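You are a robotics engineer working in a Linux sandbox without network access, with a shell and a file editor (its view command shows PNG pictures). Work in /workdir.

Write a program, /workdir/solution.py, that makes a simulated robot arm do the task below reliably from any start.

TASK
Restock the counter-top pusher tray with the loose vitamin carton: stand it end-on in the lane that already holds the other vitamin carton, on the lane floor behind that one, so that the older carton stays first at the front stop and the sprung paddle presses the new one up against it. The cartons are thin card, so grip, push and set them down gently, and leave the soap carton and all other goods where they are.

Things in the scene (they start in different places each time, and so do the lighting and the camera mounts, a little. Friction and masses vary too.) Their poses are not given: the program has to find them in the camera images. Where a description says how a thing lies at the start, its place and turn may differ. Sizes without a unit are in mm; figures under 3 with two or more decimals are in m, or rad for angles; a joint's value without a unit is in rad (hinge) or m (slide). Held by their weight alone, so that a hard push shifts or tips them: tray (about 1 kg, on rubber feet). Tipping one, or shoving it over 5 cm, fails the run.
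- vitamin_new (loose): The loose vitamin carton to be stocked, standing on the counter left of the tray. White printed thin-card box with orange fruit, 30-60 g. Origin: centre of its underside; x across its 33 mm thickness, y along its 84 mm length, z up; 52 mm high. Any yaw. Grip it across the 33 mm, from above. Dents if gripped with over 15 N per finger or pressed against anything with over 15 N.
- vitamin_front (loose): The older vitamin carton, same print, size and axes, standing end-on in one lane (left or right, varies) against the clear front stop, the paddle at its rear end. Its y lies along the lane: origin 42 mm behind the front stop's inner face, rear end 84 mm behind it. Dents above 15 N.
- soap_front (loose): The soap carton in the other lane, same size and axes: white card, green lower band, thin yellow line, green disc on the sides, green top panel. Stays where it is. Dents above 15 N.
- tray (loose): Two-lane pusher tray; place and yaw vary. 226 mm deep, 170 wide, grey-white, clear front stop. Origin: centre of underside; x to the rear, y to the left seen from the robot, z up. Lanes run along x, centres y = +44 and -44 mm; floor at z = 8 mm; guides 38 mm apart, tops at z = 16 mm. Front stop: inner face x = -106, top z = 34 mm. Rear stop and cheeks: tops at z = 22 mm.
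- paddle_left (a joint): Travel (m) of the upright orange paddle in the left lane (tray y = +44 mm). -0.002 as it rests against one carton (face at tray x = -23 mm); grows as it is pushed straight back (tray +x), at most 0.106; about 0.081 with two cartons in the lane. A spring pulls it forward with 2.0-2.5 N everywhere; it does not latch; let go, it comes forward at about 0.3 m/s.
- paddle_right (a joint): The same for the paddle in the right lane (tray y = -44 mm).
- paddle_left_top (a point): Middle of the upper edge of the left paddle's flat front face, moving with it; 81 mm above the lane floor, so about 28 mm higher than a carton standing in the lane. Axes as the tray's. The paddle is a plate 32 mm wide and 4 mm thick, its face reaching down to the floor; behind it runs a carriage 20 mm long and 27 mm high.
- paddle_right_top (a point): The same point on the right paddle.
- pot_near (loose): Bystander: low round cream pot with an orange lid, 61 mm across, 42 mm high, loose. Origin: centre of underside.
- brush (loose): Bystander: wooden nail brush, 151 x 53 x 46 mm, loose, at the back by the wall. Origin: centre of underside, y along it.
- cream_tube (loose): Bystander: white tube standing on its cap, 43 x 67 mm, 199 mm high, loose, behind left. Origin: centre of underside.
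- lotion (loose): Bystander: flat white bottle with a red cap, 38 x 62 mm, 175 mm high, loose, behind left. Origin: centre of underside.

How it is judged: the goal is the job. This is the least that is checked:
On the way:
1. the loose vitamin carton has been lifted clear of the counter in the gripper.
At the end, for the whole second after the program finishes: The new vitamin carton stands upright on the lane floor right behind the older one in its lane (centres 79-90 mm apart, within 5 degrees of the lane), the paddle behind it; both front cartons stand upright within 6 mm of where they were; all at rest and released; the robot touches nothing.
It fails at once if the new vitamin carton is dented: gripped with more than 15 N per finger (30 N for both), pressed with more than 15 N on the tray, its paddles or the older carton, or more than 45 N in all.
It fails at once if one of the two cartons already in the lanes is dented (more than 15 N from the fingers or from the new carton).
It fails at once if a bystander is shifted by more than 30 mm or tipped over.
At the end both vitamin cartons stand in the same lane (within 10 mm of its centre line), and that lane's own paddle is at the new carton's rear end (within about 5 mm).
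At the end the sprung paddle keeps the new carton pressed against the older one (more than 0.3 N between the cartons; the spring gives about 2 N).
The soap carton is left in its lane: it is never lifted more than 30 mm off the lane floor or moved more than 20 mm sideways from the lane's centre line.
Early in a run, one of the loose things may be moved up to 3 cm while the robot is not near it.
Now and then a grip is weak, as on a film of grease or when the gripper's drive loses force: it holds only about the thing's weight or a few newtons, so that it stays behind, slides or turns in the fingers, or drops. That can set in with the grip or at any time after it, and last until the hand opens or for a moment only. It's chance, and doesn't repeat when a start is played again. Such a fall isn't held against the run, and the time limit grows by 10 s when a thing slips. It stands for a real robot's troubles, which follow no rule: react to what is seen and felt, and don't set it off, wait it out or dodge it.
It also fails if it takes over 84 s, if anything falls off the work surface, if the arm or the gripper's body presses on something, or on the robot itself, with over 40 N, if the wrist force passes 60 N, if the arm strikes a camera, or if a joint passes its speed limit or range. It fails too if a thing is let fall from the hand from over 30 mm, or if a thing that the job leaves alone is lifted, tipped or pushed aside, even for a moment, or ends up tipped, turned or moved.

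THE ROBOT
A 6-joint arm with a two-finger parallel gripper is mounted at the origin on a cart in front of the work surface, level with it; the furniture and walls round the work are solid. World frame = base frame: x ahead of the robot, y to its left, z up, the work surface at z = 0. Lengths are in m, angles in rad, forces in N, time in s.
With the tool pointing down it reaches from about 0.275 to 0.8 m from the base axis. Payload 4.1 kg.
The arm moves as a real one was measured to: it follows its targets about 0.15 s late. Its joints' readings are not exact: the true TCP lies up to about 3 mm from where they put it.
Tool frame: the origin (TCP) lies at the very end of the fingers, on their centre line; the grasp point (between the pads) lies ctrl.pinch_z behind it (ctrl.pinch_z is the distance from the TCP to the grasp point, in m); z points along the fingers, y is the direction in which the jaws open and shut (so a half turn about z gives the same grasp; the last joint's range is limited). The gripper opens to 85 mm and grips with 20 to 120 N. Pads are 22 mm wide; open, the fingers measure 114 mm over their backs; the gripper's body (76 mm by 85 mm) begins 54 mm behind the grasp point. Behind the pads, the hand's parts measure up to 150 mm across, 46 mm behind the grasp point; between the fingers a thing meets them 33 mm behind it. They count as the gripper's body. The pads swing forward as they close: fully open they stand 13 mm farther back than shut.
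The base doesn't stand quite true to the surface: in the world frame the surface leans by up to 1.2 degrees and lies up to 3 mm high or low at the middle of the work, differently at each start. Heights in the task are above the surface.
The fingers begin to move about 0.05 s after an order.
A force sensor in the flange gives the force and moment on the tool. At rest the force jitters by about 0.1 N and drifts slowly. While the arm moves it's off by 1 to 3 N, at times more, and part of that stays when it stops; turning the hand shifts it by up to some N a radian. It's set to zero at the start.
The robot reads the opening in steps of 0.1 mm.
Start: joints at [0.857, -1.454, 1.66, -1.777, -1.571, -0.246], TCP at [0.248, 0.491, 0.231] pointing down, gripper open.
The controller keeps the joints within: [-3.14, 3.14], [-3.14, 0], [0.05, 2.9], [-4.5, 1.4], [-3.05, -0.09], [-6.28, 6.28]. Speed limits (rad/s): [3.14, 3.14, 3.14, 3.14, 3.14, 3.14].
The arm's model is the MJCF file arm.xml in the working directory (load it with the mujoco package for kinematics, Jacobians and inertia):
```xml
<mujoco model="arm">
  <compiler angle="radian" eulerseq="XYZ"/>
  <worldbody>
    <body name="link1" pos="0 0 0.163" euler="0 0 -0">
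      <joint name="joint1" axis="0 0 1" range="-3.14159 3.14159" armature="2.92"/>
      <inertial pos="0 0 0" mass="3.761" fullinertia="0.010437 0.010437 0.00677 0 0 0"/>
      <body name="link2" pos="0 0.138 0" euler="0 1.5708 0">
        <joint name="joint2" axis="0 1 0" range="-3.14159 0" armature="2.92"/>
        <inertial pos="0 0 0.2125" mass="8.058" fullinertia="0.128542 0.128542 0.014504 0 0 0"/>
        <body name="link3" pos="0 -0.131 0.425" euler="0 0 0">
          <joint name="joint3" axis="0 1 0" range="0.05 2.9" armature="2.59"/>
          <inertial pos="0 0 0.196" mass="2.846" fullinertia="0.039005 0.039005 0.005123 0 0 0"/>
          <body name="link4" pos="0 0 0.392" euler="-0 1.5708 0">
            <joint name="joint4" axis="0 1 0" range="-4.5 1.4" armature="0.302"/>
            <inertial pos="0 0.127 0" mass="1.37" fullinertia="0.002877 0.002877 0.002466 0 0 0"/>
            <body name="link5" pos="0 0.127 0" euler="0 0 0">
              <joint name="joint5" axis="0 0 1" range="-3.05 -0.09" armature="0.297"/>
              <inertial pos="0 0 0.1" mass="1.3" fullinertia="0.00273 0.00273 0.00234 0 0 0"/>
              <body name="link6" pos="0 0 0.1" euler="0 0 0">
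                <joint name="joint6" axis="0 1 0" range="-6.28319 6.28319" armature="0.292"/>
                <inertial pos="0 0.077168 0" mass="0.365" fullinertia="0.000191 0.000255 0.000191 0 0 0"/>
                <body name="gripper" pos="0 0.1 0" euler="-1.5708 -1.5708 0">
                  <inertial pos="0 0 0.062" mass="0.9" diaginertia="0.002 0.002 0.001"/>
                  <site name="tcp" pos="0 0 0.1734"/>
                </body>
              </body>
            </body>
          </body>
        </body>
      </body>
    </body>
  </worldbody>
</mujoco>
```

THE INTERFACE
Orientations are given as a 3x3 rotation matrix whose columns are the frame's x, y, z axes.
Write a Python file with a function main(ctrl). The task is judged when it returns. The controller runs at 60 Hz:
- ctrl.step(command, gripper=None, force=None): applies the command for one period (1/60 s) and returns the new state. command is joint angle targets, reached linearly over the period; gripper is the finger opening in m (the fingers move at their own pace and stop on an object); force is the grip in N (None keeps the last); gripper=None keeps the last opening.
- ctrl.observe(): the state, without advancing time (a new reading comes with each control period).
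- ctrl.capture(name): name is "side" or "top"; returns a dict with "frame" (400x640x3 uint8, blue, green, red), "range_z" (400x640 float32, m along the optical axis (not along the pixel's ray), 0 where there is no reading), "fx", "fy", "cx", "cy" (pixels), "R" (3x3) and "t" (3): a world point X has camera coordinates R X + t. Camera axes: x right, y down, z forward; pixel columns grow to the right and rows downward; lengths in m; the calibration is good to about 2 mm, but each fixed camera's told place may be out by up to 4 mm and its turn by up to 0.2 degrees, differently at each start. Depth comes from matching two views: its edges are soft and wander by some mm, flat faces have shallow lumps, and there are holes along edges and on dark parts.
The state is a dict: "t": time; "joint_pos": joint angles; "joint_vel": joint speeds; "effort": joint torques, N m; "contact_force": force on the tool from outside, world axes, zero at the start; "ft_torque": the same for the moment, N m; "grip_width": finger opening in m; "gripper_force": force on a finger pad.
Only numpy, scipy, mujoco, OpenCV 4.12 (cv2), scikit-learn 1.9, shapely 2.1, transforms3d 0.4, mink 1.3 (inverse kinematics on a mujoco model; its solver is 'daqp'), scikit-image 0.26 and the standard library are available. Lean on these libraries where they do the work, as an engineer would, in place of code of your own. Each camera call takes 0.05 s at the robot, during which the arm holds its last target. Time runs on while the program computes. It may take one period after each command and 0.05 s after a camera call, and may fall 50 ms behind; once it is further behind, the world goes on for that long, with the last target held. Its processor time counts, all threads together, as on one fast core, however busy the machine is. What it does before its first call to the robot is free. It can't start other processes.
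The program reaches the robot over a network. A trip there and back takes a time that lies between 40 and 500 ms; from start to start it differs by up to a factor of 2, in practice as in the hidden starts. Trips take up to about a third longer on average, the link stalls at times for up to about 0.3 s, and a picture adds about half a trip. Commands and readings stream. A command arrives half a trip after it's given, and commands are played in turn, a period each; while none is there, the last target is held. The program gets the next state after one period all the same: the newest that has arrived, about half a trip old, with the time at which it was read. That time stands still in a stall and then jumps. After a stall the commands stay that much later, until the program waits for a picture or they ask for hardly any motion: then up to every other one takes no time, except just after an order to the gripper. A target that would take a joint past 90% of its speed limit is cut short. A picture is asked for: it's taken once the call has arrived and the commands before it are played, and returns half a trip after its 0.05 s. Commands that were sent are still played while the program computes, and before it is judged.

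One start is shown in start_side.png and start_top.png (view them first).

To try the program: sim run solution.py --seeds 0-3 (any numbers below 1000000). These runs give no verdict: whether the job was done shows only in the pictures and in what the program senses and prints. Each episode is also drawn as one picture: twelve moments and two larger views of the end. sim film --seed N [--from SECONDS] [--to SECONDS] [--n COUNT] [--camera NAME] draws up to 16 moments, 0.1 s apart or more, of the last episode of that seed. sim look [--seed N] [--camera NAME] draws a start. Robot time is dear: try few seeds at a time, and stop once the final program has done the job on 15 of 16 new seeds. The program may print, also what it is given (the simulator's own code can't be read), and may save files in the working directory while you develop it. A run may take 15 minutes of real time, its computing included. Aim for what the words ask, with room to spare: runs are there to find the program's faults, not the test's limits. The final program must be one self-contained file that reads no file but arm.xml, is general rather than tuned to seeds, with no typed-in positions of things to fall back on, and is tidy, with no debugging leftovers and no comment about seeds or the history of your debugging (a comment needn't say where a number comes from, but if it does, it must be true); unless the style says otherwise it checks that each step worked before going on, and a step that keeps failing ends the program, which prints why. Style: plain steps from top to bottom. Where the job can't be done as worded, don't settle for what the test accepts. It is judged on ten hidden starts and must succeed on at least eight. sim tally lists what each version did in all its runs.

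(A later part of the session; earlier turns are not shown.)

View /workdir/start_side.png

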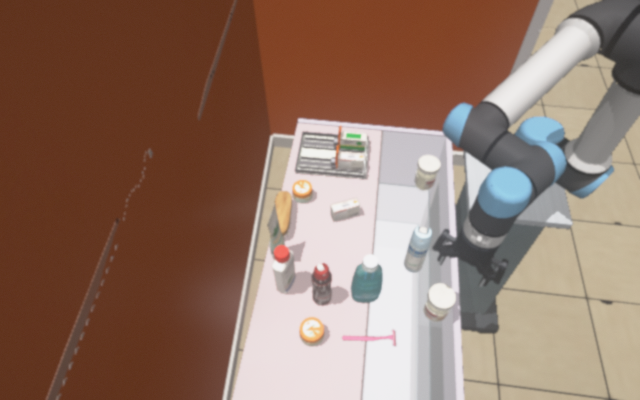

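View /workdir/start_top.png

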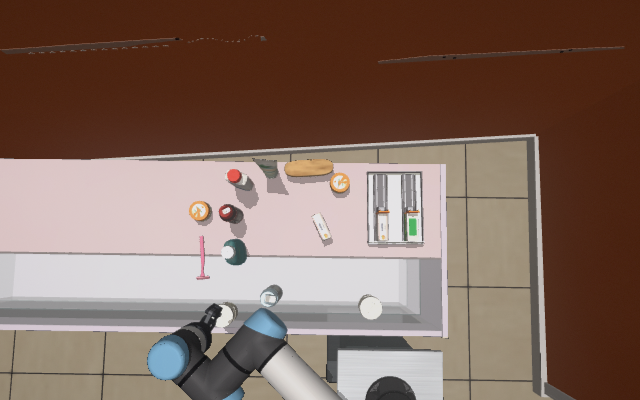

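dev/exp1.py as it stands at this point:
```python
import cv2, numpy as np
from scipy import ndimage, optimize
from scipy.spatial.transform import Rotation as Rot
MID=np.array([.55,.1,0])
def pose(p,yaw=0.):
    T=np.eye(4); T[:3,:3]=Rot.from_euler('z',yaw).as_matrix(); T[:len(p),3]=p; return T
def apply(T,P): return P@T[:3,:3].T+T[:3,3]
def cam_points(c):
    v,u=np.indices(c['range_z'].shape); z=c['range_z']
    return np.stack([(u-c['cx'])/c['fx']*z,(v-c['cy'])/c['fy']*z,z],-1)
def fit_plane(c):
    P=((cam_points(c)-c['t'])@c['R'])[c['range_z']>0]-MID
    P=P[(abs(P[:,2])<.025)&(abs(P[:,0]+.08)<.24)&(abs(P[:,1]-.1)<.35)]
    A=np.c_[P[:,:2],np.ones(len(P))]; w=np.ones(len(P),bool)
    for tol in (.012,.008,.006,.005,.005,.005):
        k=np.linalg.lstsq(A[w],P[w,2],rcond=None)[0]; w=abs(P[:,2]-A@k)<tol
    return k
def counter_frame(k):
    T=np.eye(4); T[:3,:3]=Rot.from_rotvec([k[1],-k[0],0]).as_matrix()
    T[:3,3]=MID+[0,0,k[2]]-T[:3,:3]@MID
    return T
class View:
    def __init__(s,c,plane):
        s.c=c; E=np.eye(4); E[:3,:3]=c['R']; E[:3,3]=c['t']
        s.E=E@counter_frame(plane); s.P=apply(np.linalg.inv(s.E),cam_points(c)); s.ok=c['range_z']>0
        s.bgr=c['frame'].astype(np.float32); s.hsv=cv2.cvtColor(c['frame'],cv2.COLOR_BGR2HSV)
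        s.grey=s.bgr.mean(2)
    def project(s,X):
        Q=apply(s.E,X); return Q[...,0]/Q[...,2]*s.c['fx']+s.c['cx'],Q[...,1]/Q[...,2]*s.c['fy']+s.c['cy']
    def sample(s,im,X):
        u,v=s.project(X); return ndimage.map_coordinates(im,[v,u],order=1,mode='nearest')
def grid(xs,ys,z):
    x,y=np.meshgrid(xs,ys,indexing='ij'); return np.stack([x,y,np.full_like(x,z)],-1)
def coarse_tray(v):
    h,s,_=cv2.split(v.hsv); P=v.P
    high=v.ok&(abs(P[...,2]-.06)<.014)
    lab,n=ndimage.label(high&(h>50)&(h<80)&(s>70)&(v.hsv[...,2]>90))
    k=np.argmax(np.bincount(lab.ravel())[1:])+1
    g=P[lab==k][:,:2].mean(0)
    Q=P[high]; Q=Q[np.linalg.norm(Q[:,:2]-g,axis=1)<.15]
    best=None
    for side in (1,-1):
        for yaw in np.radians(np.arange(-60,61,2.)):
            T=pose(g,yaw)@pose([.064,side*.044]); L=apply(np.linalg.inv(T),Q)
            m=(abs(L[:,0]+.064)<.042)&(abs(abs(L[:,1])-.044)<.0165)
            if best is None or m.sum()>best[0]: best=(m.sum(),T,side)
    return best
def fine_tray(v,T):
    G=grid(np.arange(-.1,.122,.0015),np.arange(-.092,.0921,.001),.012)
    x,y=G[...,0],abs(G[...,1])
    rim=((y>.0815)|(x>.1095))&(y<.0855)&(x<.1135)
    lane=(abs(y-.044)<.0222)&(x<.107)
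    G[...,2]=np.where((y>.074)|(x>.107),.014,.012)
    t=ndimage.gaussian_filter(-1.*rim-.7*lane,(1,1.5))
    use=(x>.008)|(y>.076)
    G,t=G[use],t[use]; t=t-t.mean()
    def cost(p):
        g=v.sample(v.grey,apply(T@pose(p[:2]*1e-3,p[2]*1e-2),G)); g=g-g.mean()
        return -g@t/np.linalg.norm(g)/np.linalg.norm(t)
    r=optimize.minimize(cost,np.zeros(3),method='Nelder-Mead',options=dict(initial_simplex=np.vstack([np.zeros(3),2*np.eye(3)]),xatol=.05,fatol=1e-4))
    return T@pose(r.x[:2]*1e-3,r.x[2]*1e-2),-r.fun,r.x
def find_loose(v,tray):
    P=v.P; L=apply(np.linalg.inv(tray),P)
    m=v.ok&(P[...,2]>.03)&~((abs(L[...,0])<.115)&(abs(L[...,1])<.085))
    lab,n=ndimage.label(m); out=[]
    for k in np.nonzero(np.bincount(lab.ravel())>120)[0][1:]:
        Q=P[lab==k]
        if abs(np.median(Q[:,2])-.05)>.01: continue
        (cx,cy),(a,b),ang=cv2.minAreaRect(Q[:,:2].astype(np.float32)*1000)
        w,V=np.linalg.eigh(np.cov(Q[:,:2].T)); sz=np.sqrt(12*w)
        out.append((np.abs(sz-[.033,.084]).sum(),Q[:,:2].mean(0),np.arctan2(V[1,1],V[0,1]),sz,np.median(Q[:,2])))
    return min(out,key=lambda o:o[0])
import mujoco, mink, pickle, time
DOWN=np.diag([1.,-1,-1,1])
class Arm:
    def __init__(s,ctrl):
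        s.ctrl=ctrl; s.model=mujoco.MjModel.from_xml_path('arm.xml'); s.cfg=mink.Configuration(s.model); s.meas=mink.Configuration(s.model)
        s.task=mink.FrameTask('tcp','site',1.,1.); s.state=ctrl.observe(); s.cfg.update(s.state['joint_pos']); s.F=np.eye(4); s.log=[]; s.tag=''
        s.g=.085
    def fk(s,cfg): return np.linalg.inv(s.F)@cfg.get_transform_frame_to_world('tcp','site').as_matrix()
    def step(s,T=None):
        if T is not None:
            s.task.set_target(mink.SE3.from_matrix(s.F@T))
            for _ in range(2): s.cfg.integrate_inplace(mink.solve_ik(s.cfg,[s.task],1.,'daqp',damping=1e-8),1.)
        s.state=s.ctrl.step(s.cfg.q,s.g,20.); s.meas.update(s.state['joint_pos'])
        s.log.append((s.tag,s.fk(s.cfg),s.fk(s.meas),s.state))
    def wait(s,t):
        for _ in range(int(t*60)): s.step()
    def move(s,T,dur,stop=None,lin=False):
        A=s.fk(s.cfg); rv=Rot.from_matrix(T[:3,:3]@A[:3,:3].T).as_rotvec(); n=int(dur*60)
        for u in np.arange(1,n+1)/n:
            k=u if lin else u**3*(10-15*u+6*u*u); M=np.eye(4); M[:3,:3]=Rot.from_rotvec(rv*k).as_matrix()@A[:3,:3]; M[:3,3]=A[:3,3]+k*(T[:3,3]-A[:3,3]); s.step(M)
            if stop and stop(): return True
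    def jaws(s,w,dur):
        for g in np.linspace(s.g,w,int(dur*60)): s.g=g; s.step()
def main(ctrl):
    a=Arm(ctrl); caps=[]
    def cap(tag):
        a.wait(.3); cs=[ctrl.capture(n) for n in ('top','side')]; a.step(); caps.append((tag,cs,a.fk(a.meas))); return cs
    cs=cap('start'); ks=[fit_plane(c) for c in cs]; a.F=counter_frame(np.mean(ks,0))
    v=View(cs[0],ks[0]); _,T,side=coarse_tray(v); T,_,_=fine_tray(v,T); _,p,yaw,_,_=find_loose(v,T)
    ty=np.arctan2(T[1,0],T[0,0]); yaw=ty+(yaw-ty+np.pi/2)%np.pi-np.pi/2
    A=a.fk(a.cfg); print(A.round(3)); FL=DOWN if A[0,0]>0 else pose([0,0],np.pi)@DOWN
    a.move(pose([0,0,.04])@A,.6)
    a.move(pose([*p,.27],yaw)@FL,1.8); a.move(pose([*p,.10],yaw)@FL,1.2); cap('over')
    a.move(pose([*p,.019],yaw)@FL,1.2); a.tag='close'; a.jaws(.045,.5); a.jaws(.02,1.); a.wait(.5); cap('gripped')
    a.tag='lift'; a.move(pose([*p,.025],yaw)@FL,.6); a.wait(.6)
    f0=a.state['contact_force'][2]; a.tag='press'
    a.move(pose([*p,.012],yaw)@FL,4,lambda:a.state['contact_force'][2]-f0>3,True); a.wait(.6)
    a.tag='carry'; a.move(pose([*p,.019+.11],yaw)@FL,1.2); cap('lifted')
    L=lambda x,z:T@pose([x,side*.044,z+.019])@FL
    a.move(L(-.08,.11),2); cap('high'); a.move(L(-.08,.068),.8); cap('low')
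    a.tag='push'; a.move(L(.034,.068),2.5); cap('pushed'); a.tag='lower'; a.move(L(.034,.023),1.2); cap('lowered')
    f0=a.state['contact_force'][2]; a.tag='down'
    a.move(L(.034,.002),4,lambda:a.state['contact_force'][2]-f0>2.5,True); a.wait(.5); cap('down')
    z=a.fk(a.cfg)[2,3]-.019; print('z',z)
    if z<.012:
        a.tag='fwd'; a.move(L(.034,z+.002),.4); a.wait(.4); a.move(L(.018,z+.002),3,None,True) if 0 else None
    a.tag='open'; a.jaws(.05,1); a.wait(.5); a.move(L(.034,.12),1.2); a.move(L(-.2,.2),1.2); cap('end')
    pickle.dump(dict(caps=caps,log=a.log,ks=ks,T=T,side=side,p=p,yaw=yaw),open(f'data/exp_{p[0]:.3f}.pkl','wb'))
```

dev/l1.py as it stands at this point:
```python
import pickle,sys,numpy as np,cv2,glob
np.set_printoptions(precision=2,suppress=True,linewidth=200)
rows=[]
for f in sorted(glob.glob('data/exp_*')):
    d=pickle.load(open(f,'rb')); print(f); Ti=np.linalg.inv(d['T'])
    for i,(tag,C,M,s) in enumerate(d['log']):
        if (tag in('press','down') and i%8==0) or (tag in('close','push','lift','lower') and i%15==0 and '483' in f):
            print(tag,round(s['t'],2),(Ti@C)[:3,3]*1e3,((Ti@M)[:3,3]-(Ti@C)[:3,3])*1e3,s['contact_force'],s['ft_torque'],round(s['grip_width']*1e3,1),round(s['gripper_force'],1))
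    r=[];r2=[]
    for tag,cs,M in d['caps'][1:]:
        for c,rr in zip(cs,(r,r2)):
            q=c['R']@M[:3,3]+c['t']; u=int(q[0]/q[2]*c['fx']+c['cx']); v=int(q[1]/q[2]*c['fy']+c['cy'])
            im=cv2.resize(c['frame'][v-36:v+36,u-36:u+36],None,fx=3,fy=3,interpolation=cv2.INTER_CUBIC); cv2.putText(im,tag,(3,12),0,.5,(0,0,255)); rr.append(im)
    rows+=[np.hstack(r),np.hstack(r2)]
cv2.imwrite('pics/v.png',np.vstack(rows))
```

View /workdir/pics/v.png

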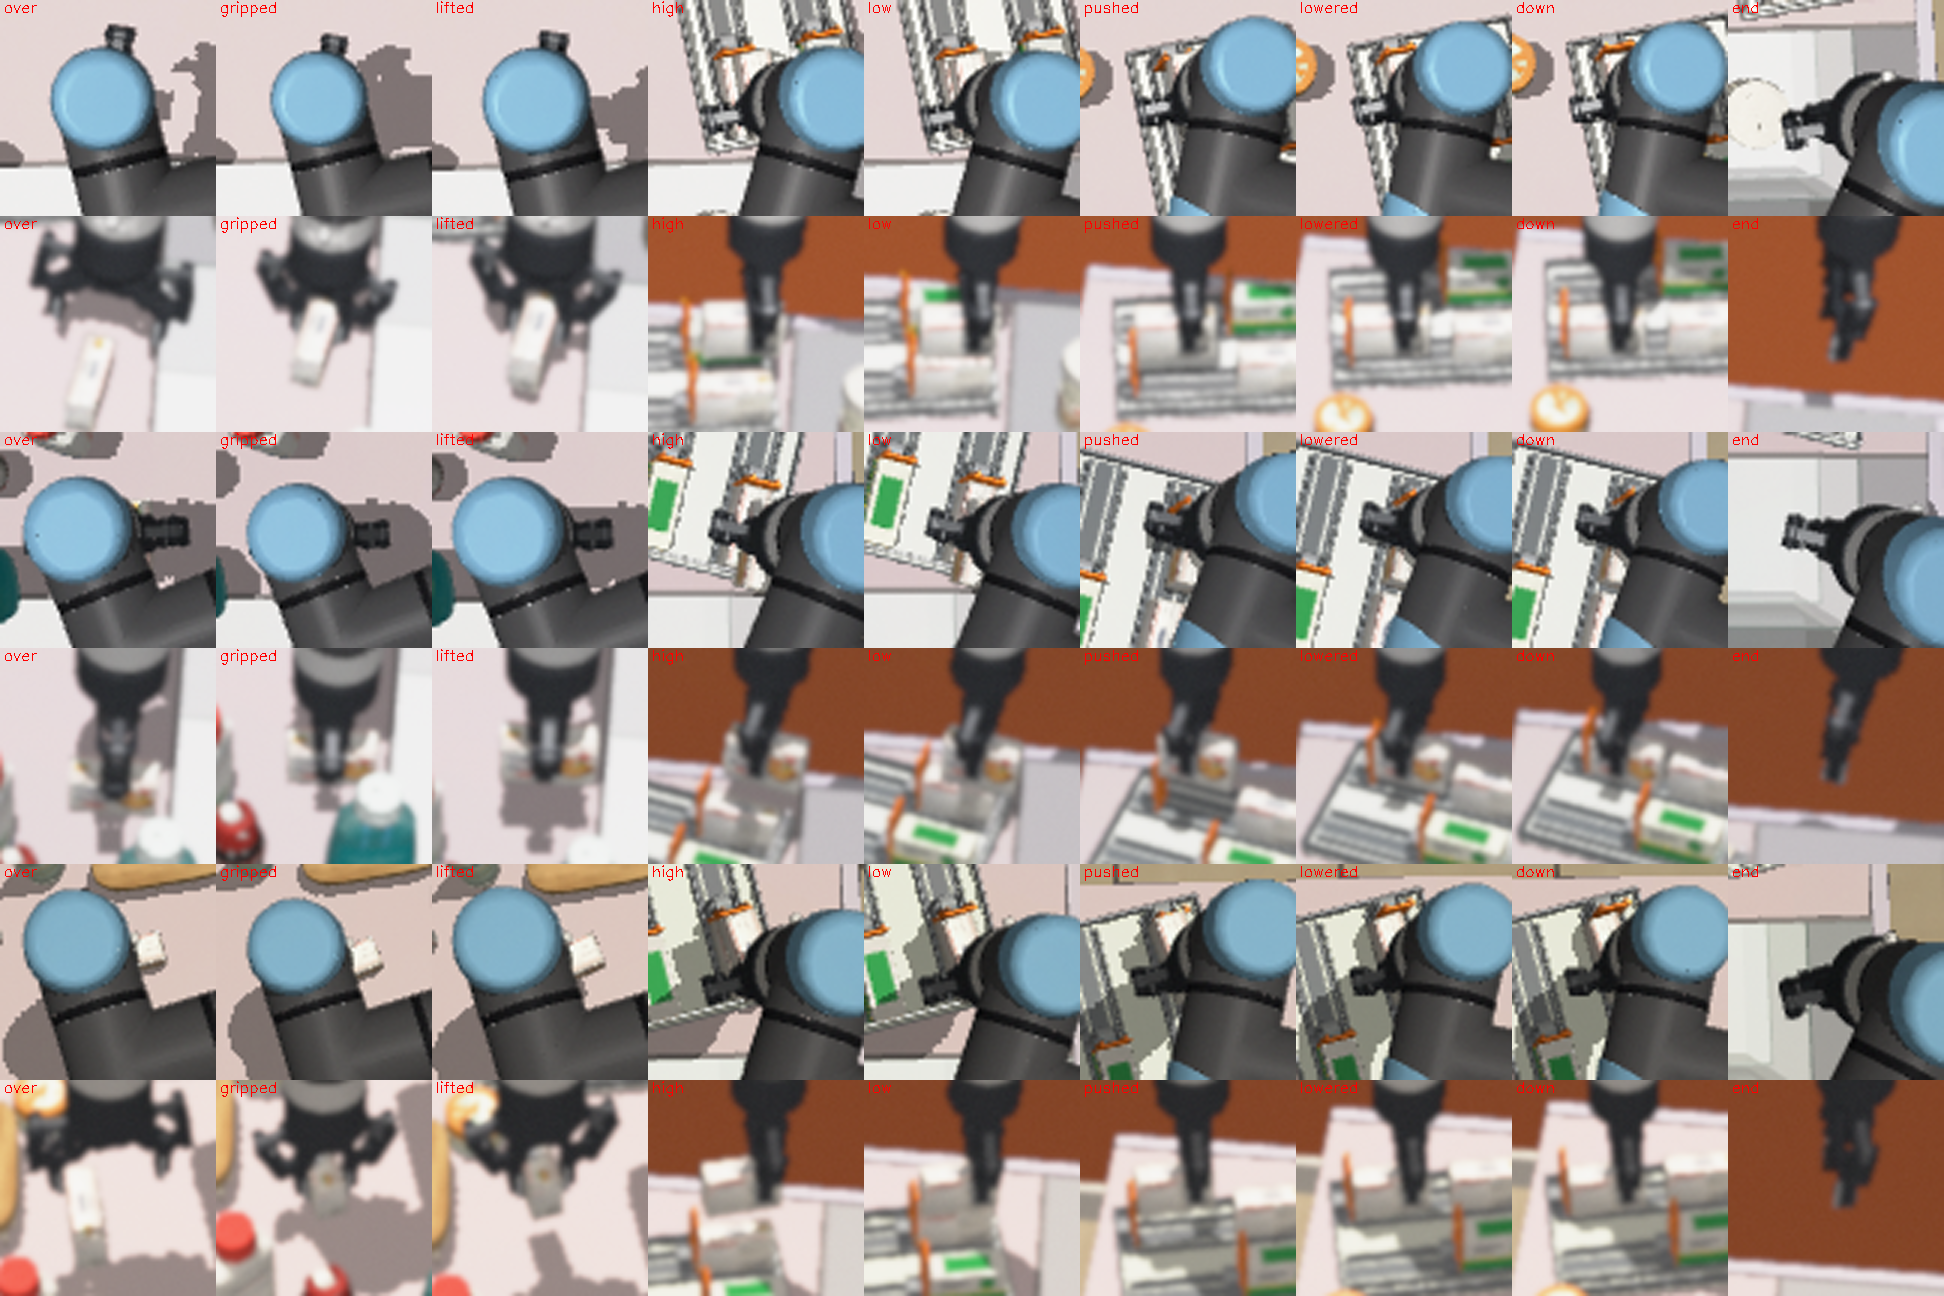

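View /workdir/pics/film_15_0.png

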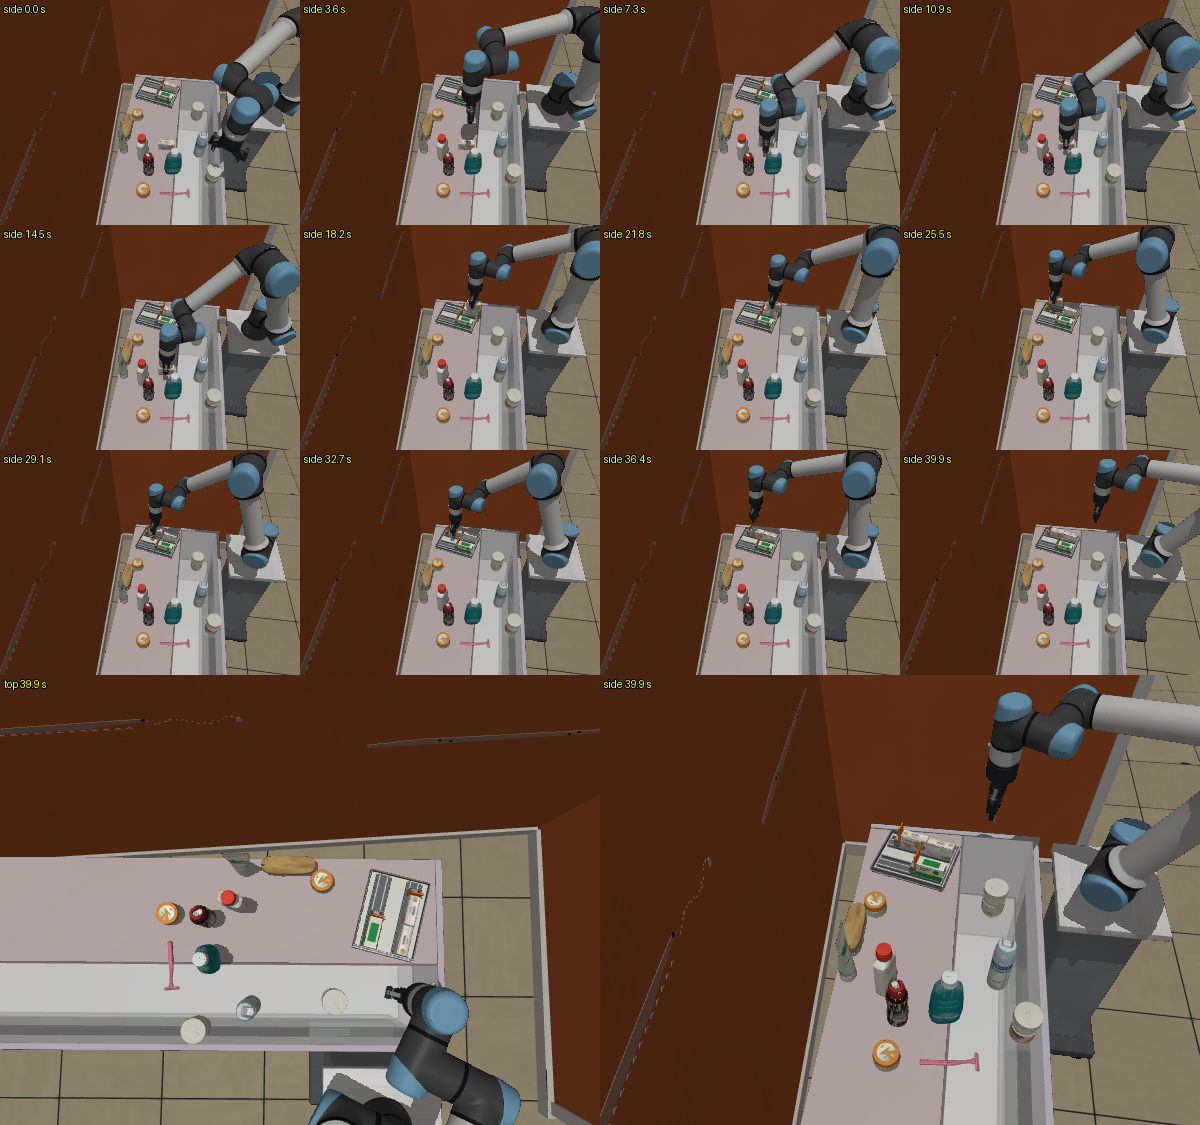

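```bash
cd /workdir; mkdir -p data/e1; mv data/exp_* data/e1; python - <<'E'
s=open('dev/exp1.py').read()
s=s[:s.index("def main")].replace("s.g,20.)","s.g,s.f)").replace("s.g=.085","s.g=.085; s.f=20.").replace("s.state))","dict(s.state,g=s.g)))")
s+='''
def main(ctrl):
    a=Arm(ctrl); caps=[]
    def cap(tag):
        a.wait(.4); cs=[ctrl.capture(n) for n in ('top','side')]; a.step(); caps.append((tag,cs,a.fk(a.meas))); return cs
    cs=cap('start'); ks=[fit_plane(c) for c in cs]; a.F=counter_frame(np.mean(ks,0))
    A=a.fk(a.cfg); FL=DOWN
    a.move(pose([0,0,.04])@A,.6)
    a.move(pose([.40,.1,.25])@FL,2); cs=cap('look')
    v=View(cs[0],ks[0]); _,T,side=coarse_tray(v); T,_,_=fine_tray(v,T); _,p,yaw,_,_=find_loose(v,T)
    ty=np.arctan2(T[1,0],T[0,0]); yaw=ty+(yaw-ty+np.pi/2)%np.pi-np.pi/2
    a.move(pose([*p,.2],yaw)@FL,1.2); a.move(pose([*p,.10],yaw)@FL,.8); cap('over')
    a.move(pose([*p,.019],yaw)@FL,1.2); a.tag='close'; a.jaws(.04,.7); a.jaws(.028,4.); a.wait(.5); a.jaws(.036,3); a.wait(.5)
    a.tag='f8'; a.f=8.; a.jaws(.02,1); a.wait(1); a.jaws(.036,.5); a.wait(.5); a.f=20.
    a.tag='servo'
    for _ in range(400):
        a.g-=.002/60; a.step()
        if a.state['gripper_force']>3: break
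    a.wait(1.)
    a.tag='lift'; a.move(pose([*p,.023],yaw)@FL,.6); a.wait(.6)
    a.tag='press'; a.move(pose([*p,.015],yaw)@FL,3,None,True); a.wait(.6); a.jaws(.06,.5); a.wait(.3)
    a.move(pose([*p,.12],yaw)@FL,.8)
    for q in ([.5,-.05,.12],[.62,-.05,.12],[.5,.1,.2]): a.move(pose(q)@FL,1); cap('cap')
    pickle.dump(dict(caps=caps,log=a.log,ks=ks,T=T,side=side,p=p,yaw=yaw),open(f'data/exp_{p[0]:.3f}.pkl','wb'))
'''
open('dev/exp2.py','w').write(s)
E
sim run dev/exp2.py --seeds 1-2; cat > dev/l2.py <<'E'
import pickle,sys,numpy as np,cv2,glob
np.set_printoptions(precision=2,suppress=True,linewidth=200)
for f in sorted(glob.glob('data/exp_*')):
    d=pickle.load(open(f,'rb')); print(f)
    for i,(tag,C,M,s) in enumerate(d['log']):
        if tag and i%8==0 and s['g']<.037:
            print(tag,round(s['t'],2),round(C[2,3]*1e3,1),round(M[2,3]*1e3,1),s['contact_force'],round(s['g']*1e3,2),round(s['grip_width']*1e3,1),round(s['gripper_force'],1))
E
python dev/l2.py
```

```text
seed 1: ran (37.95 s, 0.06 s of it while the program computed)
  peaks (forces smoothed over 0.04 s; joint_speed as a share of its limit): {'wrist_N': 26.54, 'joint_speed': 0.89}
seed 2: ran (37.48 s, 0.07 s of it while the program computed)
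  peaks (forces smoothed over 0.04 s; joint_speed as a share of its limit): {'wrist_N': 59.39, 'joint_speed': 0.51}
seed 1 drawn, picture: /workdir/pics/film_17_1.png
seed 2 drawn, picture: /workdir/pics/film_17_2.png
2 run
data/exp_0.497.pkl
close 10.75 19.0 19.0 [-0.08  0.09 -0.17] 36.84 37.6 0.1
close 10.88 19.0 19.0 [-0.28 -0.32  0.13] 36.44 37.2 0.1
close 11.02 19.0 19.0 [-0.35 -0.2   0.24] 36.03 36.8 0.1
close 11.14 19.0 19.0 [ 0.15 -0.27  0.06] 35.63 36.4 0.1
close 11.28 19.0 19.0 [-0.15  0.14  0.5 ] 35.23 36.0 0.1
close 11.41 19.0 19.0 [-0.22 -0.06  0.47] 34.83 35.6 0.1
close 11.55 19.0 19.0 [-0.04  0.06  0.49] 34.43 35.2 0.1
close 11.68 19.0 19.0 [-0.49 -0.44  0.59] 34.03 34.8 0.1
close 11.82 19.0 19.0 [-0.03 -0.37  0.37] 33.62 34.3 0.1
close 11.94 19.0 19.0 [-0.03 -0.4   0.29] 33.22 34.1 0.1
close 12.07 19.0 19.0 [-0.12 -0.33  0.07] 32.82 33.5 0.1
close 12.21 19.0 19.0 [ 0.   -0.32  0.58] 32.42 33.1 0.8
close 12.35 19.0 19.1 [ 0.07 -0.61  2.02] 32.02 32.9 8.3
close 12.48 19.0 19.1 [-0.34 -0.55  2.51] 31.62 32.8 19.2
close 12.62 19.0 19.1 [-0.08 -0.15  2.45] 31.21 32.8 19.6
close 12.74 19.0 19.1 [-0.41 -0.3   2.19] 30.81 32.8 19.6
close 12.87 19.0 19.1 [-0.46 -0.27  2.7 ] 30.41 32.8 19.6
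close 13.01 19.0 19.1 [-0.2  -0.3   2.16] 30.01 32.8 19.6
close 13.14 19.0 19.1 [-0.29 -0.49  2.26] 29.61 32.8 19.6
close 13.27 19.0 19.1 [-0.35 -0.5   2.15] 29.21 32.8 19.6
close 13.42 19.0 19.1 [-0.6  -0.64  2.29] 28.8 32.8 19.6
close 13.55 19.0 19.1 [-0.33 -0.66  1.98] 28.4 32.8 19.6
close 13.68 19.0 19.1 [-0.34 -0.58  2.57] 28.0 32.8 19.7
close 13.82 19.0 19.1 [-0.19 -0.72  2.68] 28.0 32.8 19.7
close 13.95 19.0 19.1 [-0.45 -0.53  2.06] 28.0 32.8 19.7
close 14.08 19.0 19.1 [-0.51 -0.41  2.28] 28.0 32.8 19.7
close 14.21 19.0 19.1 [-0.43 -0.69  2.15] 28.04 32.8 19.7
close 14.34 19.0 19.1 [-0.28 -0.17  2.  ] 28.4 32.8 19.7
close 14.48 19.0 19.1 [-0.54 -0.35  2.29] 28.76 32.8 19.7
close 14.62 19.0 19.1 [-0.42 -0.31  2.42] 29.12 32.8 19.7
close 14.74 19.0 19.1 [-0.3  -0.28  2.5 ] 29.47 32.8 19.7
close 14.88 19.0 19.1 [-0.29 -0.38  2.1 ] 29.83 32.8 19.7
close 15.02 19.0 19.1 [-0.45 -0.44  1.99] 30.19 32.8 19.7
close 15.14 19.0 19.1 [ 0.11 -0.33  2.32] 30.55 32.8 19.7
close 15.28 19.0 19.1 [-0.61 -0.37  2.35] 30.91 32.8 19.7
close 15.41 19.0 19.1 [-0.26 -0.55  2.37] 31.26 32.8 19.7
close 15.54 19.0 19.1 [-0.5  -0.43  2.1 ] 31.62 32.8 19.7
close 15.68 19.0 19.1 [-0.14 -0.24  2.43] 31.98 32.8 19.7
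close 15.82 19.0 19.1 [-0.18 -0.27  2.35] 32.34 32.8 19.7
close 15.95 19.0 19.1 [-0.44 -0.57  2.17] 32.69 32.8 19.7
close 16.08 19.0 19.1 [-0.52 -0.35  2.43] 33.05 32.8 19.7
close 16.21 19.0 19.1 [ 0.07 -0.45  1.84] 33.41 32.8 15.3
close 16.35 19.0 19.0 [ 0.88 -0.08  0.26] 33.77 33.1 1.9
close 16.48 19.0 19.0 [ 0.37 -0.02  0.16] 34.12 33.4 0.0
close 16.61 19.0 19.0 [ 0.46  0.16 -0.24] 34.48 33.8 0.0
close 16.74 19.0 19.0 [ 0.87 -0.27  0.17] 34.84 34.2 0.0
close 16.79 19.0 19.0 [ 0.79 -0.23 -0.12] 35.2 34.3 0.0
close 17.02 19.0 19.0 [ 0.68 -0.19  0.06] 35.55 34.7 0.0
close 17.15 19.0 19.0 [ 0.5   0.19 -0.06] 35.91 35.0 0.0
close 17.27 19.0 19.0 [ 0.36 -0.25 -0.21] 36.0 35.2 0.0
close 17.4 19.0 19.0 [ 0.22 -0.08 -0.28] 36.0 35.6 0.0
close 17.54 19.0 19.0 [ 0.58 -0.26 -0.11] 36.0 36.0 0.0
close 17.68 19.0 19.0 [ 0.61 -0.16 -0.17] 36.0 36.0 0.0
f8 17.82 19.0 19.0 [ 0.93 -0.49 -0.4 ] 34.1 36.0 0.0
f8 17.94 19.0 19.0 [ 0.47 -0.16  0.  ] 31.93 36.0 0.0
f8 18.07 19.0 19.0 [ 0.76 -0.16 -0.27] 29.76 35.9 0.0
f8 18.22 19.0 19.0 [ 0.45  0.13 -0.  ] 27.59 33.7 0.0
f8 18.34 19.0 19.1 [0.38 0.07 1.55] 25.42 32.8 19.8
f8 18.48 19.0 19.1 [ 1.12 -0.18  0.01] 23.25 32.8 20.4
f8 18.61 19.0 19.0 [ 0.45  0.31 -0.06] 21.08 32.9 3.4
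f8 18.75 19.0 19.0 [ 0.62 -0.02  0.01] 20.0 32.9 2.7
f8 18.88 19.0 19.0 [0.41 0.4  0.03] 20.0 32.9 2.7
f8 18.97 19.0 19.0 [0.74 0.7  0.11] 20.0 32.9 2.7
f8 19.14 19.0 19.0 [0.39 0.25 0.17] 20.0 32.9 2.7
f8 19.28 19.0 19.0 [0.2  0.77 0.03] 20.0 32.9 2.7
f8 19.42 19.0 19.0 [ 0.53  0.52 -0.  ] 20.0 32.9 2.7
f8 19.54 19.0 19.0 [0.71 0.88 0.15] 20.0 32.9 2.7
f8 19.68 19.0 19.0 [0.41 0.48 0.22] 20.0 32.9 2.7
f8 19.82 19.0 19.0 [0.52 0.42 0.03] 23.86 32.9 2.7
f8 19.95 19.0 19.0 [0.82 0.33 0.07] 28.28 32.9 2.7
f8 20.07 19.0 19.0 [0.78 0.67 0.41] 32.69 32.9 2.7
f8 20.2 19.0 19.0 [0.52 0.5  0.18] 36.0 32.9 2.7
f8 20.34 19.0 19.1 [ 0.42 -0.28 -0.32] 36.0 33.0 0.1
f8 20.48 19.0 19.0 [ 0.58  0.29 -0.23] 36.0 36.0 0.0
f8 20.61 19.0 19.0 [ 0.56  0.2  -0.03] 36.0 36.0 0.0
servo 20.74 19.0 19.0 [0.14 0.09 0.  ] 35.87 36.0 0.0
servo 20.88 19.0 19.0 [ 0.6   0.43 -0.15] 35.6 36.0 0.0
servo 21.01 19.0 19.0 [ 0.52  0.21 -0.07] 35.33 35.9 0.0
servo 21.14 19.0 19.0 [ 0.49  0.49 -0.52] 35.07 35.6 0.0
servo 21.27 19.0 19.0 [ 0.34  0.28 -0.16] 34.8 35.4 0.0
servo 21.41 19.0 19.0 [ 0.36 -0.08 -0.14] 34.53 35.1 0.0
servo 21.55 19.0 19.0 [ 0.5   0.22 -0.07] 34.27 34.7 0.0
servo 21.68 19.0 19.0 [ 0.55  0.29 -0.33] 34.0 34.6 0.0
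servo 21.82 19.0 19.0 [ 0.57  0.56 -0.14] 33.73 34.2 0.0
servo 21.94 19.0 19.0 [ 0.39  0.19 -0.12] 33.47 33.9 0.0
servo 22.07 19.0 19.0 [ 0.79 -0.02 -0.45] 33.2 33.7 0.1
servo 22.21 19.0 19.0 [0.73 0.39 0.17] 32.93 33.4 0.1
servo 22.35 19.0 19.0 [0.11 0.16 0.82] 32.67 33.1 1.2
servo 22.48 19.0 19.1 [-0.22 -0.14  1.66] 32.53 33.0 5.1
servo 22.62 19.0 19.1 [-0.22 -0.42  2.09] 32.53 32.9 11.5
servo 22.75 19.0 19.1 [-0.31 -0.15  2.03] 32.53 32.8 13.6
servo 22.88 19.0 19.1 [-0.23 -0.36  1.96] 32.53 32.8 13.6
servo 23.02 19.0 19.1 [-0.26  0.01  2.23] 32.53 32.8 13.6
servo 23.14 19.0 19.1 [-0.56 -0.18  2.11] 32.53 32.8 13.6
servo 23.27 19.0 19.1 [-0.72 -0.46  2.  ] 32.53 32.8 13.6
servo 23.42 19.0 19.1 [-0.58 -0.13  1.87] 32.53 32.8 13.6
lift 23.54 19.3 19.1 [-0.61 -0.37  2.18] 32.53 32.8 13.6
lift 23.68 20.6 19.1 [-0.32  0.07  2.3 ] 32.53 32.8 13.6
lift 23.82 22.2 19.2 [ 0.15 -0.23 -0.26] 32.53 32.8 13.4
lift 23.95 23.0 20.1 [0.39 0.62 0.07] 32.53 32.8 13.4
lift 24.07 23.0 21.4 [0.61 0.22 0.12] 32.53 32.8 13.4
lift 24.22 23.0 22.6 [ 0.77  0.62 -0.12] 32.53 32.8 13.4
lift 24.33 23.0 22.9 [ 0.65  0.21 -0.16] 32.53 32.8 13.4
lift 24.48 23.0 22.9 [ 0.61  0.06 -0.3 ] 32.53 32.8 13.4
lift 24.61 23.0 23.0 [ 0.6  -0.01 -0.44] 32.53 32.8 13.4
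press 24.74 22.6 23.0 [0.71 0.15 0.04] 32.53 32.8 13.5
press 24.88 22.3 23.0 [ 0.9  -0.05  0.  ] 32.53 32.8 13.4
press 25.02 21.9 22.7 [ 0.64  0.13 -0.29] 32.53 32.8 13.5
press 25.13 21.6 22.5 [ 0.98 -0.02 -0.23] 32.53 32.8 13.5
press 25.28 21.2 22.1 [ 0.41  0.14 -0.84] 32.53 32.8 13.5
press 25.41 20.9 21.7 [-0.04  0.45 -0.95] 32.53 32.8 13.5
press 25.54 20.5 21.4 [-0.1   0.06 -0.06] 32.53 32.8 13.5
press 25.68 20.2 21.0 [ 0.29 -0.11 -0.32] 32.53 32.8 13.5
press 25.82 19.8 20.6 [ 0.54  0.2  -0.76] 32.53 32.8 13.5
press 25.93 19.4 20.3 [ 0.79 -0.03 -0.17] 32.53 32.8 13.5
press 26.07 19.1 20.0 [ 0.7  -0.19 -0.28] 32.53 32.8 13.5
press 26.2 18.7 19.6 [ 0.54 -0.37 -0.08] 32.53 32.8 13.5
press 26.34 18.4 19.2 [ 0.16 -0.53 -0.84] 32.53 32.8 13.5
press 26.48 18.0 19.1 [-1.23 -0.78  5.14] 32.53 32.8 14.6
press 26.6 17.7 19.0 [-2.52 -1.79  9.23] 32.53 32.8 15.5
press 26.75 17.3 19.0 [-3.87 -2.82 15.21] 32.53 32.8 16.6
press 26.88 17.0 18.9 [-5.15 -3.38 20.48] 32.53 32.8 17.7
press 27.02 16.6 18.9 [-6.37 -3.62 24.61] 32.53 32.8 18.7
press 27.15 16.2 18.8 [-7.26 -3.97 29.34] 32.53 32.8 19.7
press 27.28 15.9 18.7 [-8.34 -4.03 34.44] 32.53 32.8 20.7
press 27.4 15.5 18.7 [-9.55 -4.69 39.15] 32.53 32.8 21.6
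press 27.54 15.2 18.6 [-10.58  -5.32  44.26] 32.53 32.9 22.7
press 27.68 15.0 18.5 [-11.08  -5.45  48.63] 32.53 32.9 25.3
press 27.81 15.0 18.5 [-12.84  -6.67  53.83] 32.53 32.9 26.5
press 27.94 15.0 18.4 [-14.67  -7.14  57.22] 32.53 32.9 27.3
press 28.08 15.0 18.4 [-14.48  -6.87  57.49] 32.53 32.9 27.3
press 28.21 15.0 18.4 [-14.47  -7.26  57.39] 32.53 32.9 27.3
data/exp_0.598.pkl
close 11.08 19.0 19.0 [-10.12   6.87   1.2 ] 36.84 37.7 0.0
close 11.21 19.0 19.0 [-9.91  6.55  0.96] 36.44 37.3 0.0
close 11.35 19.0 19.0 [-9.6   6.54  0.37] 36.03 36.9 0.0
close 11.48 19.0 19.0 [-9.69  6.43  1.02] 35.63 36.5 0.0
close 11.62 19.0 19.0 [-9.91  6.64  0.58] 35.23 36.1 0.0
close 11.73 19.0 19.0 [-9.68  6.52  0.42] 34.83 35.8 0.0
close 11.88 19.0 19.0 [-9.69  6.55  0.5 ] 34.43 35.4 0.0
close 12.01 19.0 19.0 [-9.63  6.22  0.88] 34.03 35.0 0.1
close 12.15 19.0 19.0 [-9.83  6.48  0.51] 33.62 34.4 0.0
close 12.28 19.0 19.0 [-9.51  6.4   0.7 ] 33.22 34.1 0.0
close 12.41 19.0 19.1 [-10.21   6.24   1.72] 32.82 33.8 2.4
close 12.55 19.0 19.1 [-10.01   6.4    2.14] 32.42 33.4 9.1
close 12.68 19.0 19.1 [-10.     6.49   2.57] 32.02 33.3 17.1
close 12.82 19.0 19.2 [-9.98  6.65  2.62] 31.62 33.1 19.3
close 12.94 19.0 19.2 [-10.14   6.44   2.55] 31.21 33.1 19.3
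close 13.07 19.0 19.1 [-10.35   7.01   2.78] 30.81 33.1 19.3
close 13.22 19.0 19.2 [-9.88  6.23  2.87] 30.41 33.1 19.3
close 13.35 19.0 19.2 [-10.     6.86   2.75] 30.01 33.1 19.3
close 13.48 19.0 19.2 [-10.15   6.33   2.56] 29.61 33.1 19.3
close 13.62 19.0 19.2 [-10.17   6.58   2.36] 29.21 33.1 19.3
close 13.75 19.0 19.1 [-10.24   6.55   2.72] 28.8 33.1 19.3
close 13.88 19.0 19.2 [-10.17   6.5    2.56] 28.4 33.1 19.3
close 14.02 19.0 19.2 [-10.13   6.58   2.23] 28.0 33.1 19.3
close 14.15 19.0 19.2 [-10.03   6.56   2.45] 28.0 33.1 19.3
close 14.28 19.0 19.2 [-10.09   6.84   2.68] 28.0 33.1 19.3
close 14.42 19.0 19.1 [-10.41   6.58   2.17] 28.0 33.1 19.3
close 14.54 19.0 19.1 [-10.11   6.74   2.79] 28.04 33.1 19.3
close 14.68 19.0 19.2 [-10.28   6.65   2.57] 28.4 33.1 19.3
close 14.82 19.0 19.2 [-10.3    6.3    2.41] 28.76 33.1 19.3
close 14.94 19.0 19.2 [-10.35   6.78   2.48] 29.12 33.1 19.3
close 15.08 19.0 19.2 [-10.21   6.38   2.63] 29.47 33.1 19.3
close 15.22 19.0 19.2 [-10.36   6.86   2.42] 29.83 33.1 19.3
close 15.35 19.0 19.1 [-10.05   6.73   2.77] 30.19 33.1 19.3
close 15.48 19.0 19.2 [-10.14   6.53   2.43] 30.55 33.1 19.3
close 15.62 19.0 19.1 [-10.05   6.57   2.52] 30.91 33.1 19.3
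close 15.75 19.0 19.1 [-10.51   6.66   2.37] 31.26 33.1 19.3
close 15.88 19.0 19.2 [-10.34   6.58   2.54] 31.62 33.1 19.3
close 16.02 19.0 19.2 [-9.98  6.62  2.56] 31.98 33.1 19.3
close 16.14 19.0 19.2 [-10.28   6.67   2.24] 32.34 33.1 19.3
close 16.28 19.0 19.1 [-10.22   6.31   2.19] 32.69 33.1 19.3
close 16.42 19.0 19.1 [-10.04   6.78   2.28] 33.05 33.1 19.3
close 16.53 19.0 19.1 [-10.18   6.88   2.35] 33.41 33.1 19.3
close 16.68 19.0 19.2 [-10.24   6.6    2.46] 33.77 33.1 19.3
close 16.82 19.0 19.1 [-10.5    6.45   2.22] 34.12 33.4 11.6
close 16.95 19.0 19.1 [-10.44   6.24   1.35] 34.48 33.7 3.0
close 17.07 19.0 19.0 [-10.27   6.44   0.63] 34.84 34.1 0.1
close 17.21 19.0 19.0 [-10.43   6.92   1.07] 35.2 34.4 0.0
close 17.35 19.0 19.0 [-10.21   6.74   0.55] 35.55 34.7 0.0
close 17.48 19.0 19.0 [-10.29   6.82   0.86] 35.91 35.1 0.0
close 17.61 19.0 19.0 [-10.49   6.79   0.93] 36.0 35.5 0.0
close 17.75 19.0 19.0 [-9.79  6.29  1.18] 36.0 35.9 0.0
close 17.88 19.0 19.0 [-10.14   6.57   1.24] 36.0 36.0 0.0
close 18.02 19.0 19.0 [-10.29   6.69   0.95] 36.0 36.0 0.0
f8 18.15 19.0 19.0 [-10.22   6.64   0.69] 34.1 36.0 0.0
f8 18.28 19.0 19.0 [-10.17   6.53   1.47] 31.93 36.0 0.0
f8 18.42 19.0 19.0 [-10.59   6.62   0.92] 29.76 34.4 0.0
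f8 18.55 19.0 19.1 [-10.33   6.92   2.11] 27.59 33.1 19.5
f8 18.68 19.0 19.1 [-10.14   6.91   2.27] 25.42 33.1 19.5
f8 18.82 19.0 19.1 [-10.44   6.67   2.06] 23.25 33.1 19.5
f8 18.95 19.0 19.1 [-9.97  6.86  1.84] 21.08 33.1 19.5
f8 19.08 19.0 19.1 [-10.37   6.79   2.34] 20.0 33.1 19.5
f8 19.21 19.0 19.1 [-10.32   6.79   1.89] 20.0 33.1 19.5
f8 19.34 19.0 19.1 [-10.39   6.79   1.97] 20.0 33.1 19.5
f8 19.48 19.0 19.1 [-10.14   6.22   1.88] 20.0 33.1 19.5
f8 19.62 19.0 19.1 [-10.35   6.74   2.08] 20.0 33.1 19.5
f8 19.75 19.0 19.1 [-10.34   6.61   2.15] 20.0 33.1 19.5
f8 19.88 19.0 19.1 [-10.07   6.8    2.2 ] 20.0 33.1 19.5
f8 20.02 19.0 19.1 [-10.33   6.7    2.26] 20.0 33.1 19.5
f8 20.15 19.0 19.1 [-10.55   6.37   1.91] 23.86 33.1 19.5
f8 20.28 19.0 19.1 [-10.55   6.58   2.11] 28.28 33.1 19.5
f8 20.42 19.0 19.1 [-10.03   6.76   2.06] 32.69 33.1 19.5
f8 20.54 19.0 19.1 [-10.36   6.71   2.16] 36.0 33.1 19.5
f8 20.68 19.0 19.1 [-10.21   6.62   2.27] 36.0 33.1 19.5
f8 20.82 19.0 19.0 [-10.3    6.16   0.71] 36.0 35.9 0.0
f8 20.95 19.0 19.0 [-10.38   5.92   0.56] 36.0 36.0 0.0
servo 21.08 19.0 19.0 [-10.44   6.48   0.67] 35.87 36.0 0.0
servo 21.21 19.0 19.0 [-10.24   6.22   1.07] 35.6 36.0 0.0
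servo 21.34 19.0 19.0 [-10.58   6.35   0.37] 35.33 35.9 0.0
servo 21.48 19.0 19.0 [-10.32   6.51   0.63] 35.07 35.6 0.0
servo 21.62 19.0 19.0 [-10.52   6.55   0.91] 34.8 35.4 0.0
servo 21.75 19.0 19.0 [-10.19   6.36   0.86] 34.53 35.1 0.0
servo 21.88 19.0 19.0 [-10.11   6.5    0.69] 34.27 34.8 0.0
servo 22.02 19.0 19.0 [-10.38   6.38   0.52] 34.0 34.6 0.0
servo 22.15 19.0 19.0 [-10.48   6.26   1.04] 33.73 34.3 0.0
servo 22.28 19.0 19.0 [-10.18   6.22   0.78] 33.47 34.1 0.0
servo 22.41 19.0 19.0 [-10.56   6.45   1.17] 33.2 33.8 1.1
servo 22.55 19.0 19.1 [-10.56   6.25   1.68] 33.03 33.5 4.5
servo 22.68 19.0 19.1 [-10.41   6.33   2.04] 33.03 33.4 9.1
servo 22.82 19.0 19.1 [-10.26   6.23   2.18] 33.03 33.3 13.2
servo 22.95 19.0 19.1 [-10.2    6.64   2.17] 33.03 33.3 13.2
servo 23.08 19.0 19.1 [-10.16   6.61   2.  ] 33.03 33.3 13.2
servo 23.22 19.0 19.1 [-10.09   6.21   1.92] 33.03 33.3 13.2
servo 23.35 19.0 19.1 [-10.37   6.43   2.17] 33.03 33.3 13.2
servo 23.48 19.0 19.1 [-10.41   6.46   2.46] 33.03 33.3 13.2
lift 23.62 19.2 19.1 [-10.29   6.4    2.32] 33.03 33.3 13.2
lift 23.74 20.4 19.1 [-10.37   6.4    1.92] 33.03 33.3 13.2
lift 23.88 22.0 19.1 [-9.98  6.8   1.5 ] 33.03 33.3 13.1
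lift 24.02 22.9 19.5 [-10.12   6.91  -0.28] 33.03 33.3 13.1
lift 24.15 23.0 20.8 [-10.21   6.63  -0.03] 33.03 33.3 13.1
lift 24.27 23.0 22.1 [-9.94  6.67  0.44] 33.03 33.3 13.1
lift 24.42 23.0 22.8 [-10.07   7.07  -0.42] 33.03 33.3 13.1
lift 24.55 23.0 22.9 [-9.75  6.97 -0.83] 33.03 33.3 13.1
lift 24.68 23.0 23.0 [-9.95  6.84 -0.29] 33.03 33.3 13.1
press 24.81 22.7 22.9 [-9.59  6.93 -0.41] 33.03 33.3 13.1
press 24.94 22.3 22.9 [-9.94  6.9  -0.53] 33.03 33.3 13.1
press 25.08 22.0 22.8 [-9.34  7.23 -0.36] 33.03 33.3 13.1
press 25.22 21.6 22.5 [-9.74  7.35 -0.24] 33.03 33.3 13.1
press 25.35 21.3 22.2 [-9.76  6.68 -0.36] 33.03 33.3 13.1
press 25.48 20.9 21.8 [-9.77  6.73 -0.49] 33.03 33.3 13.1
press 25.62 20.6 21.5 [-9.58  7.01 -0.59] 33.03 33.3 13.1
press 25.74 20.2 21.2 [-9.4   6.65 -0.25] 33.03 33.3 13.1
press 25.88 19.8 20.8 [-9.55  6.98 -0.5 ] 33.03 33.3 13.1
press 26.02 19.5 20.4 [-9.46  6.76 -0.63] 33.03 33.3 13.1
press 26.15 19.1 20.1 [-9.77  6.62 -0.77] 33.03 33.3 13.1
press 26.27 18.8 19.7 [-9.16  6.58 -0.37] 33.03 33.3 13.1
press 26.42 18.4 19.3 [-9.81  6.26 -0.63] 33.03 33.3 13.1
press 26.55 18.1 19.1 [-10.12   5.83   1.96] 33.03 33.3 13.3
press 26.68 17.7 19.0 [-10.57   6.11   5.75] 33.03 33.3 13.7
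press 26.82 17.4 19.0 [-11.15   5.39   8.71] 33.03 33.3 14.0
press 26.95 17.0 18.9 [-11.86   5.62  11.75] 33.03 33.3 14.4
press 27.08 16.6 18.8 [-12.38   5.01  15.05] 33.03 33.3 14.8
press 27.22 16.3 18.8 [-12.86   4.6   17.97] 33.03 33.3 15.1
press 27.35 15.9 18.7 [-13.87   4.75  21.82] 33.03 33.3 15.5
press 27.48 15.6 18.6 [-14.47   4.87  23.89] 33.03 33.3 15.5
press 27.61 15.2 18.5 [-14.63   5.    26.17] 33.03 33.3 14.8
press 27.75 15.0 17.7 [-9.59  7.5   5.97] 33.03 33.1 2.8
press 27.88 15.0 15.7 [-8.74  7.13  1.02] 33.03 33.0 0.5
press 28.02 15.0 15.3 [-9.37  6.99  1.36] 33.03 33.0 0.5
press 28.14 15.0 15.2 [-9.09  6.39  1.76] 33.03 33.0 0.8
press 28.28 15.0 15.2 [-9.    6.87  1.83] 33.03 33.0 0.9
```

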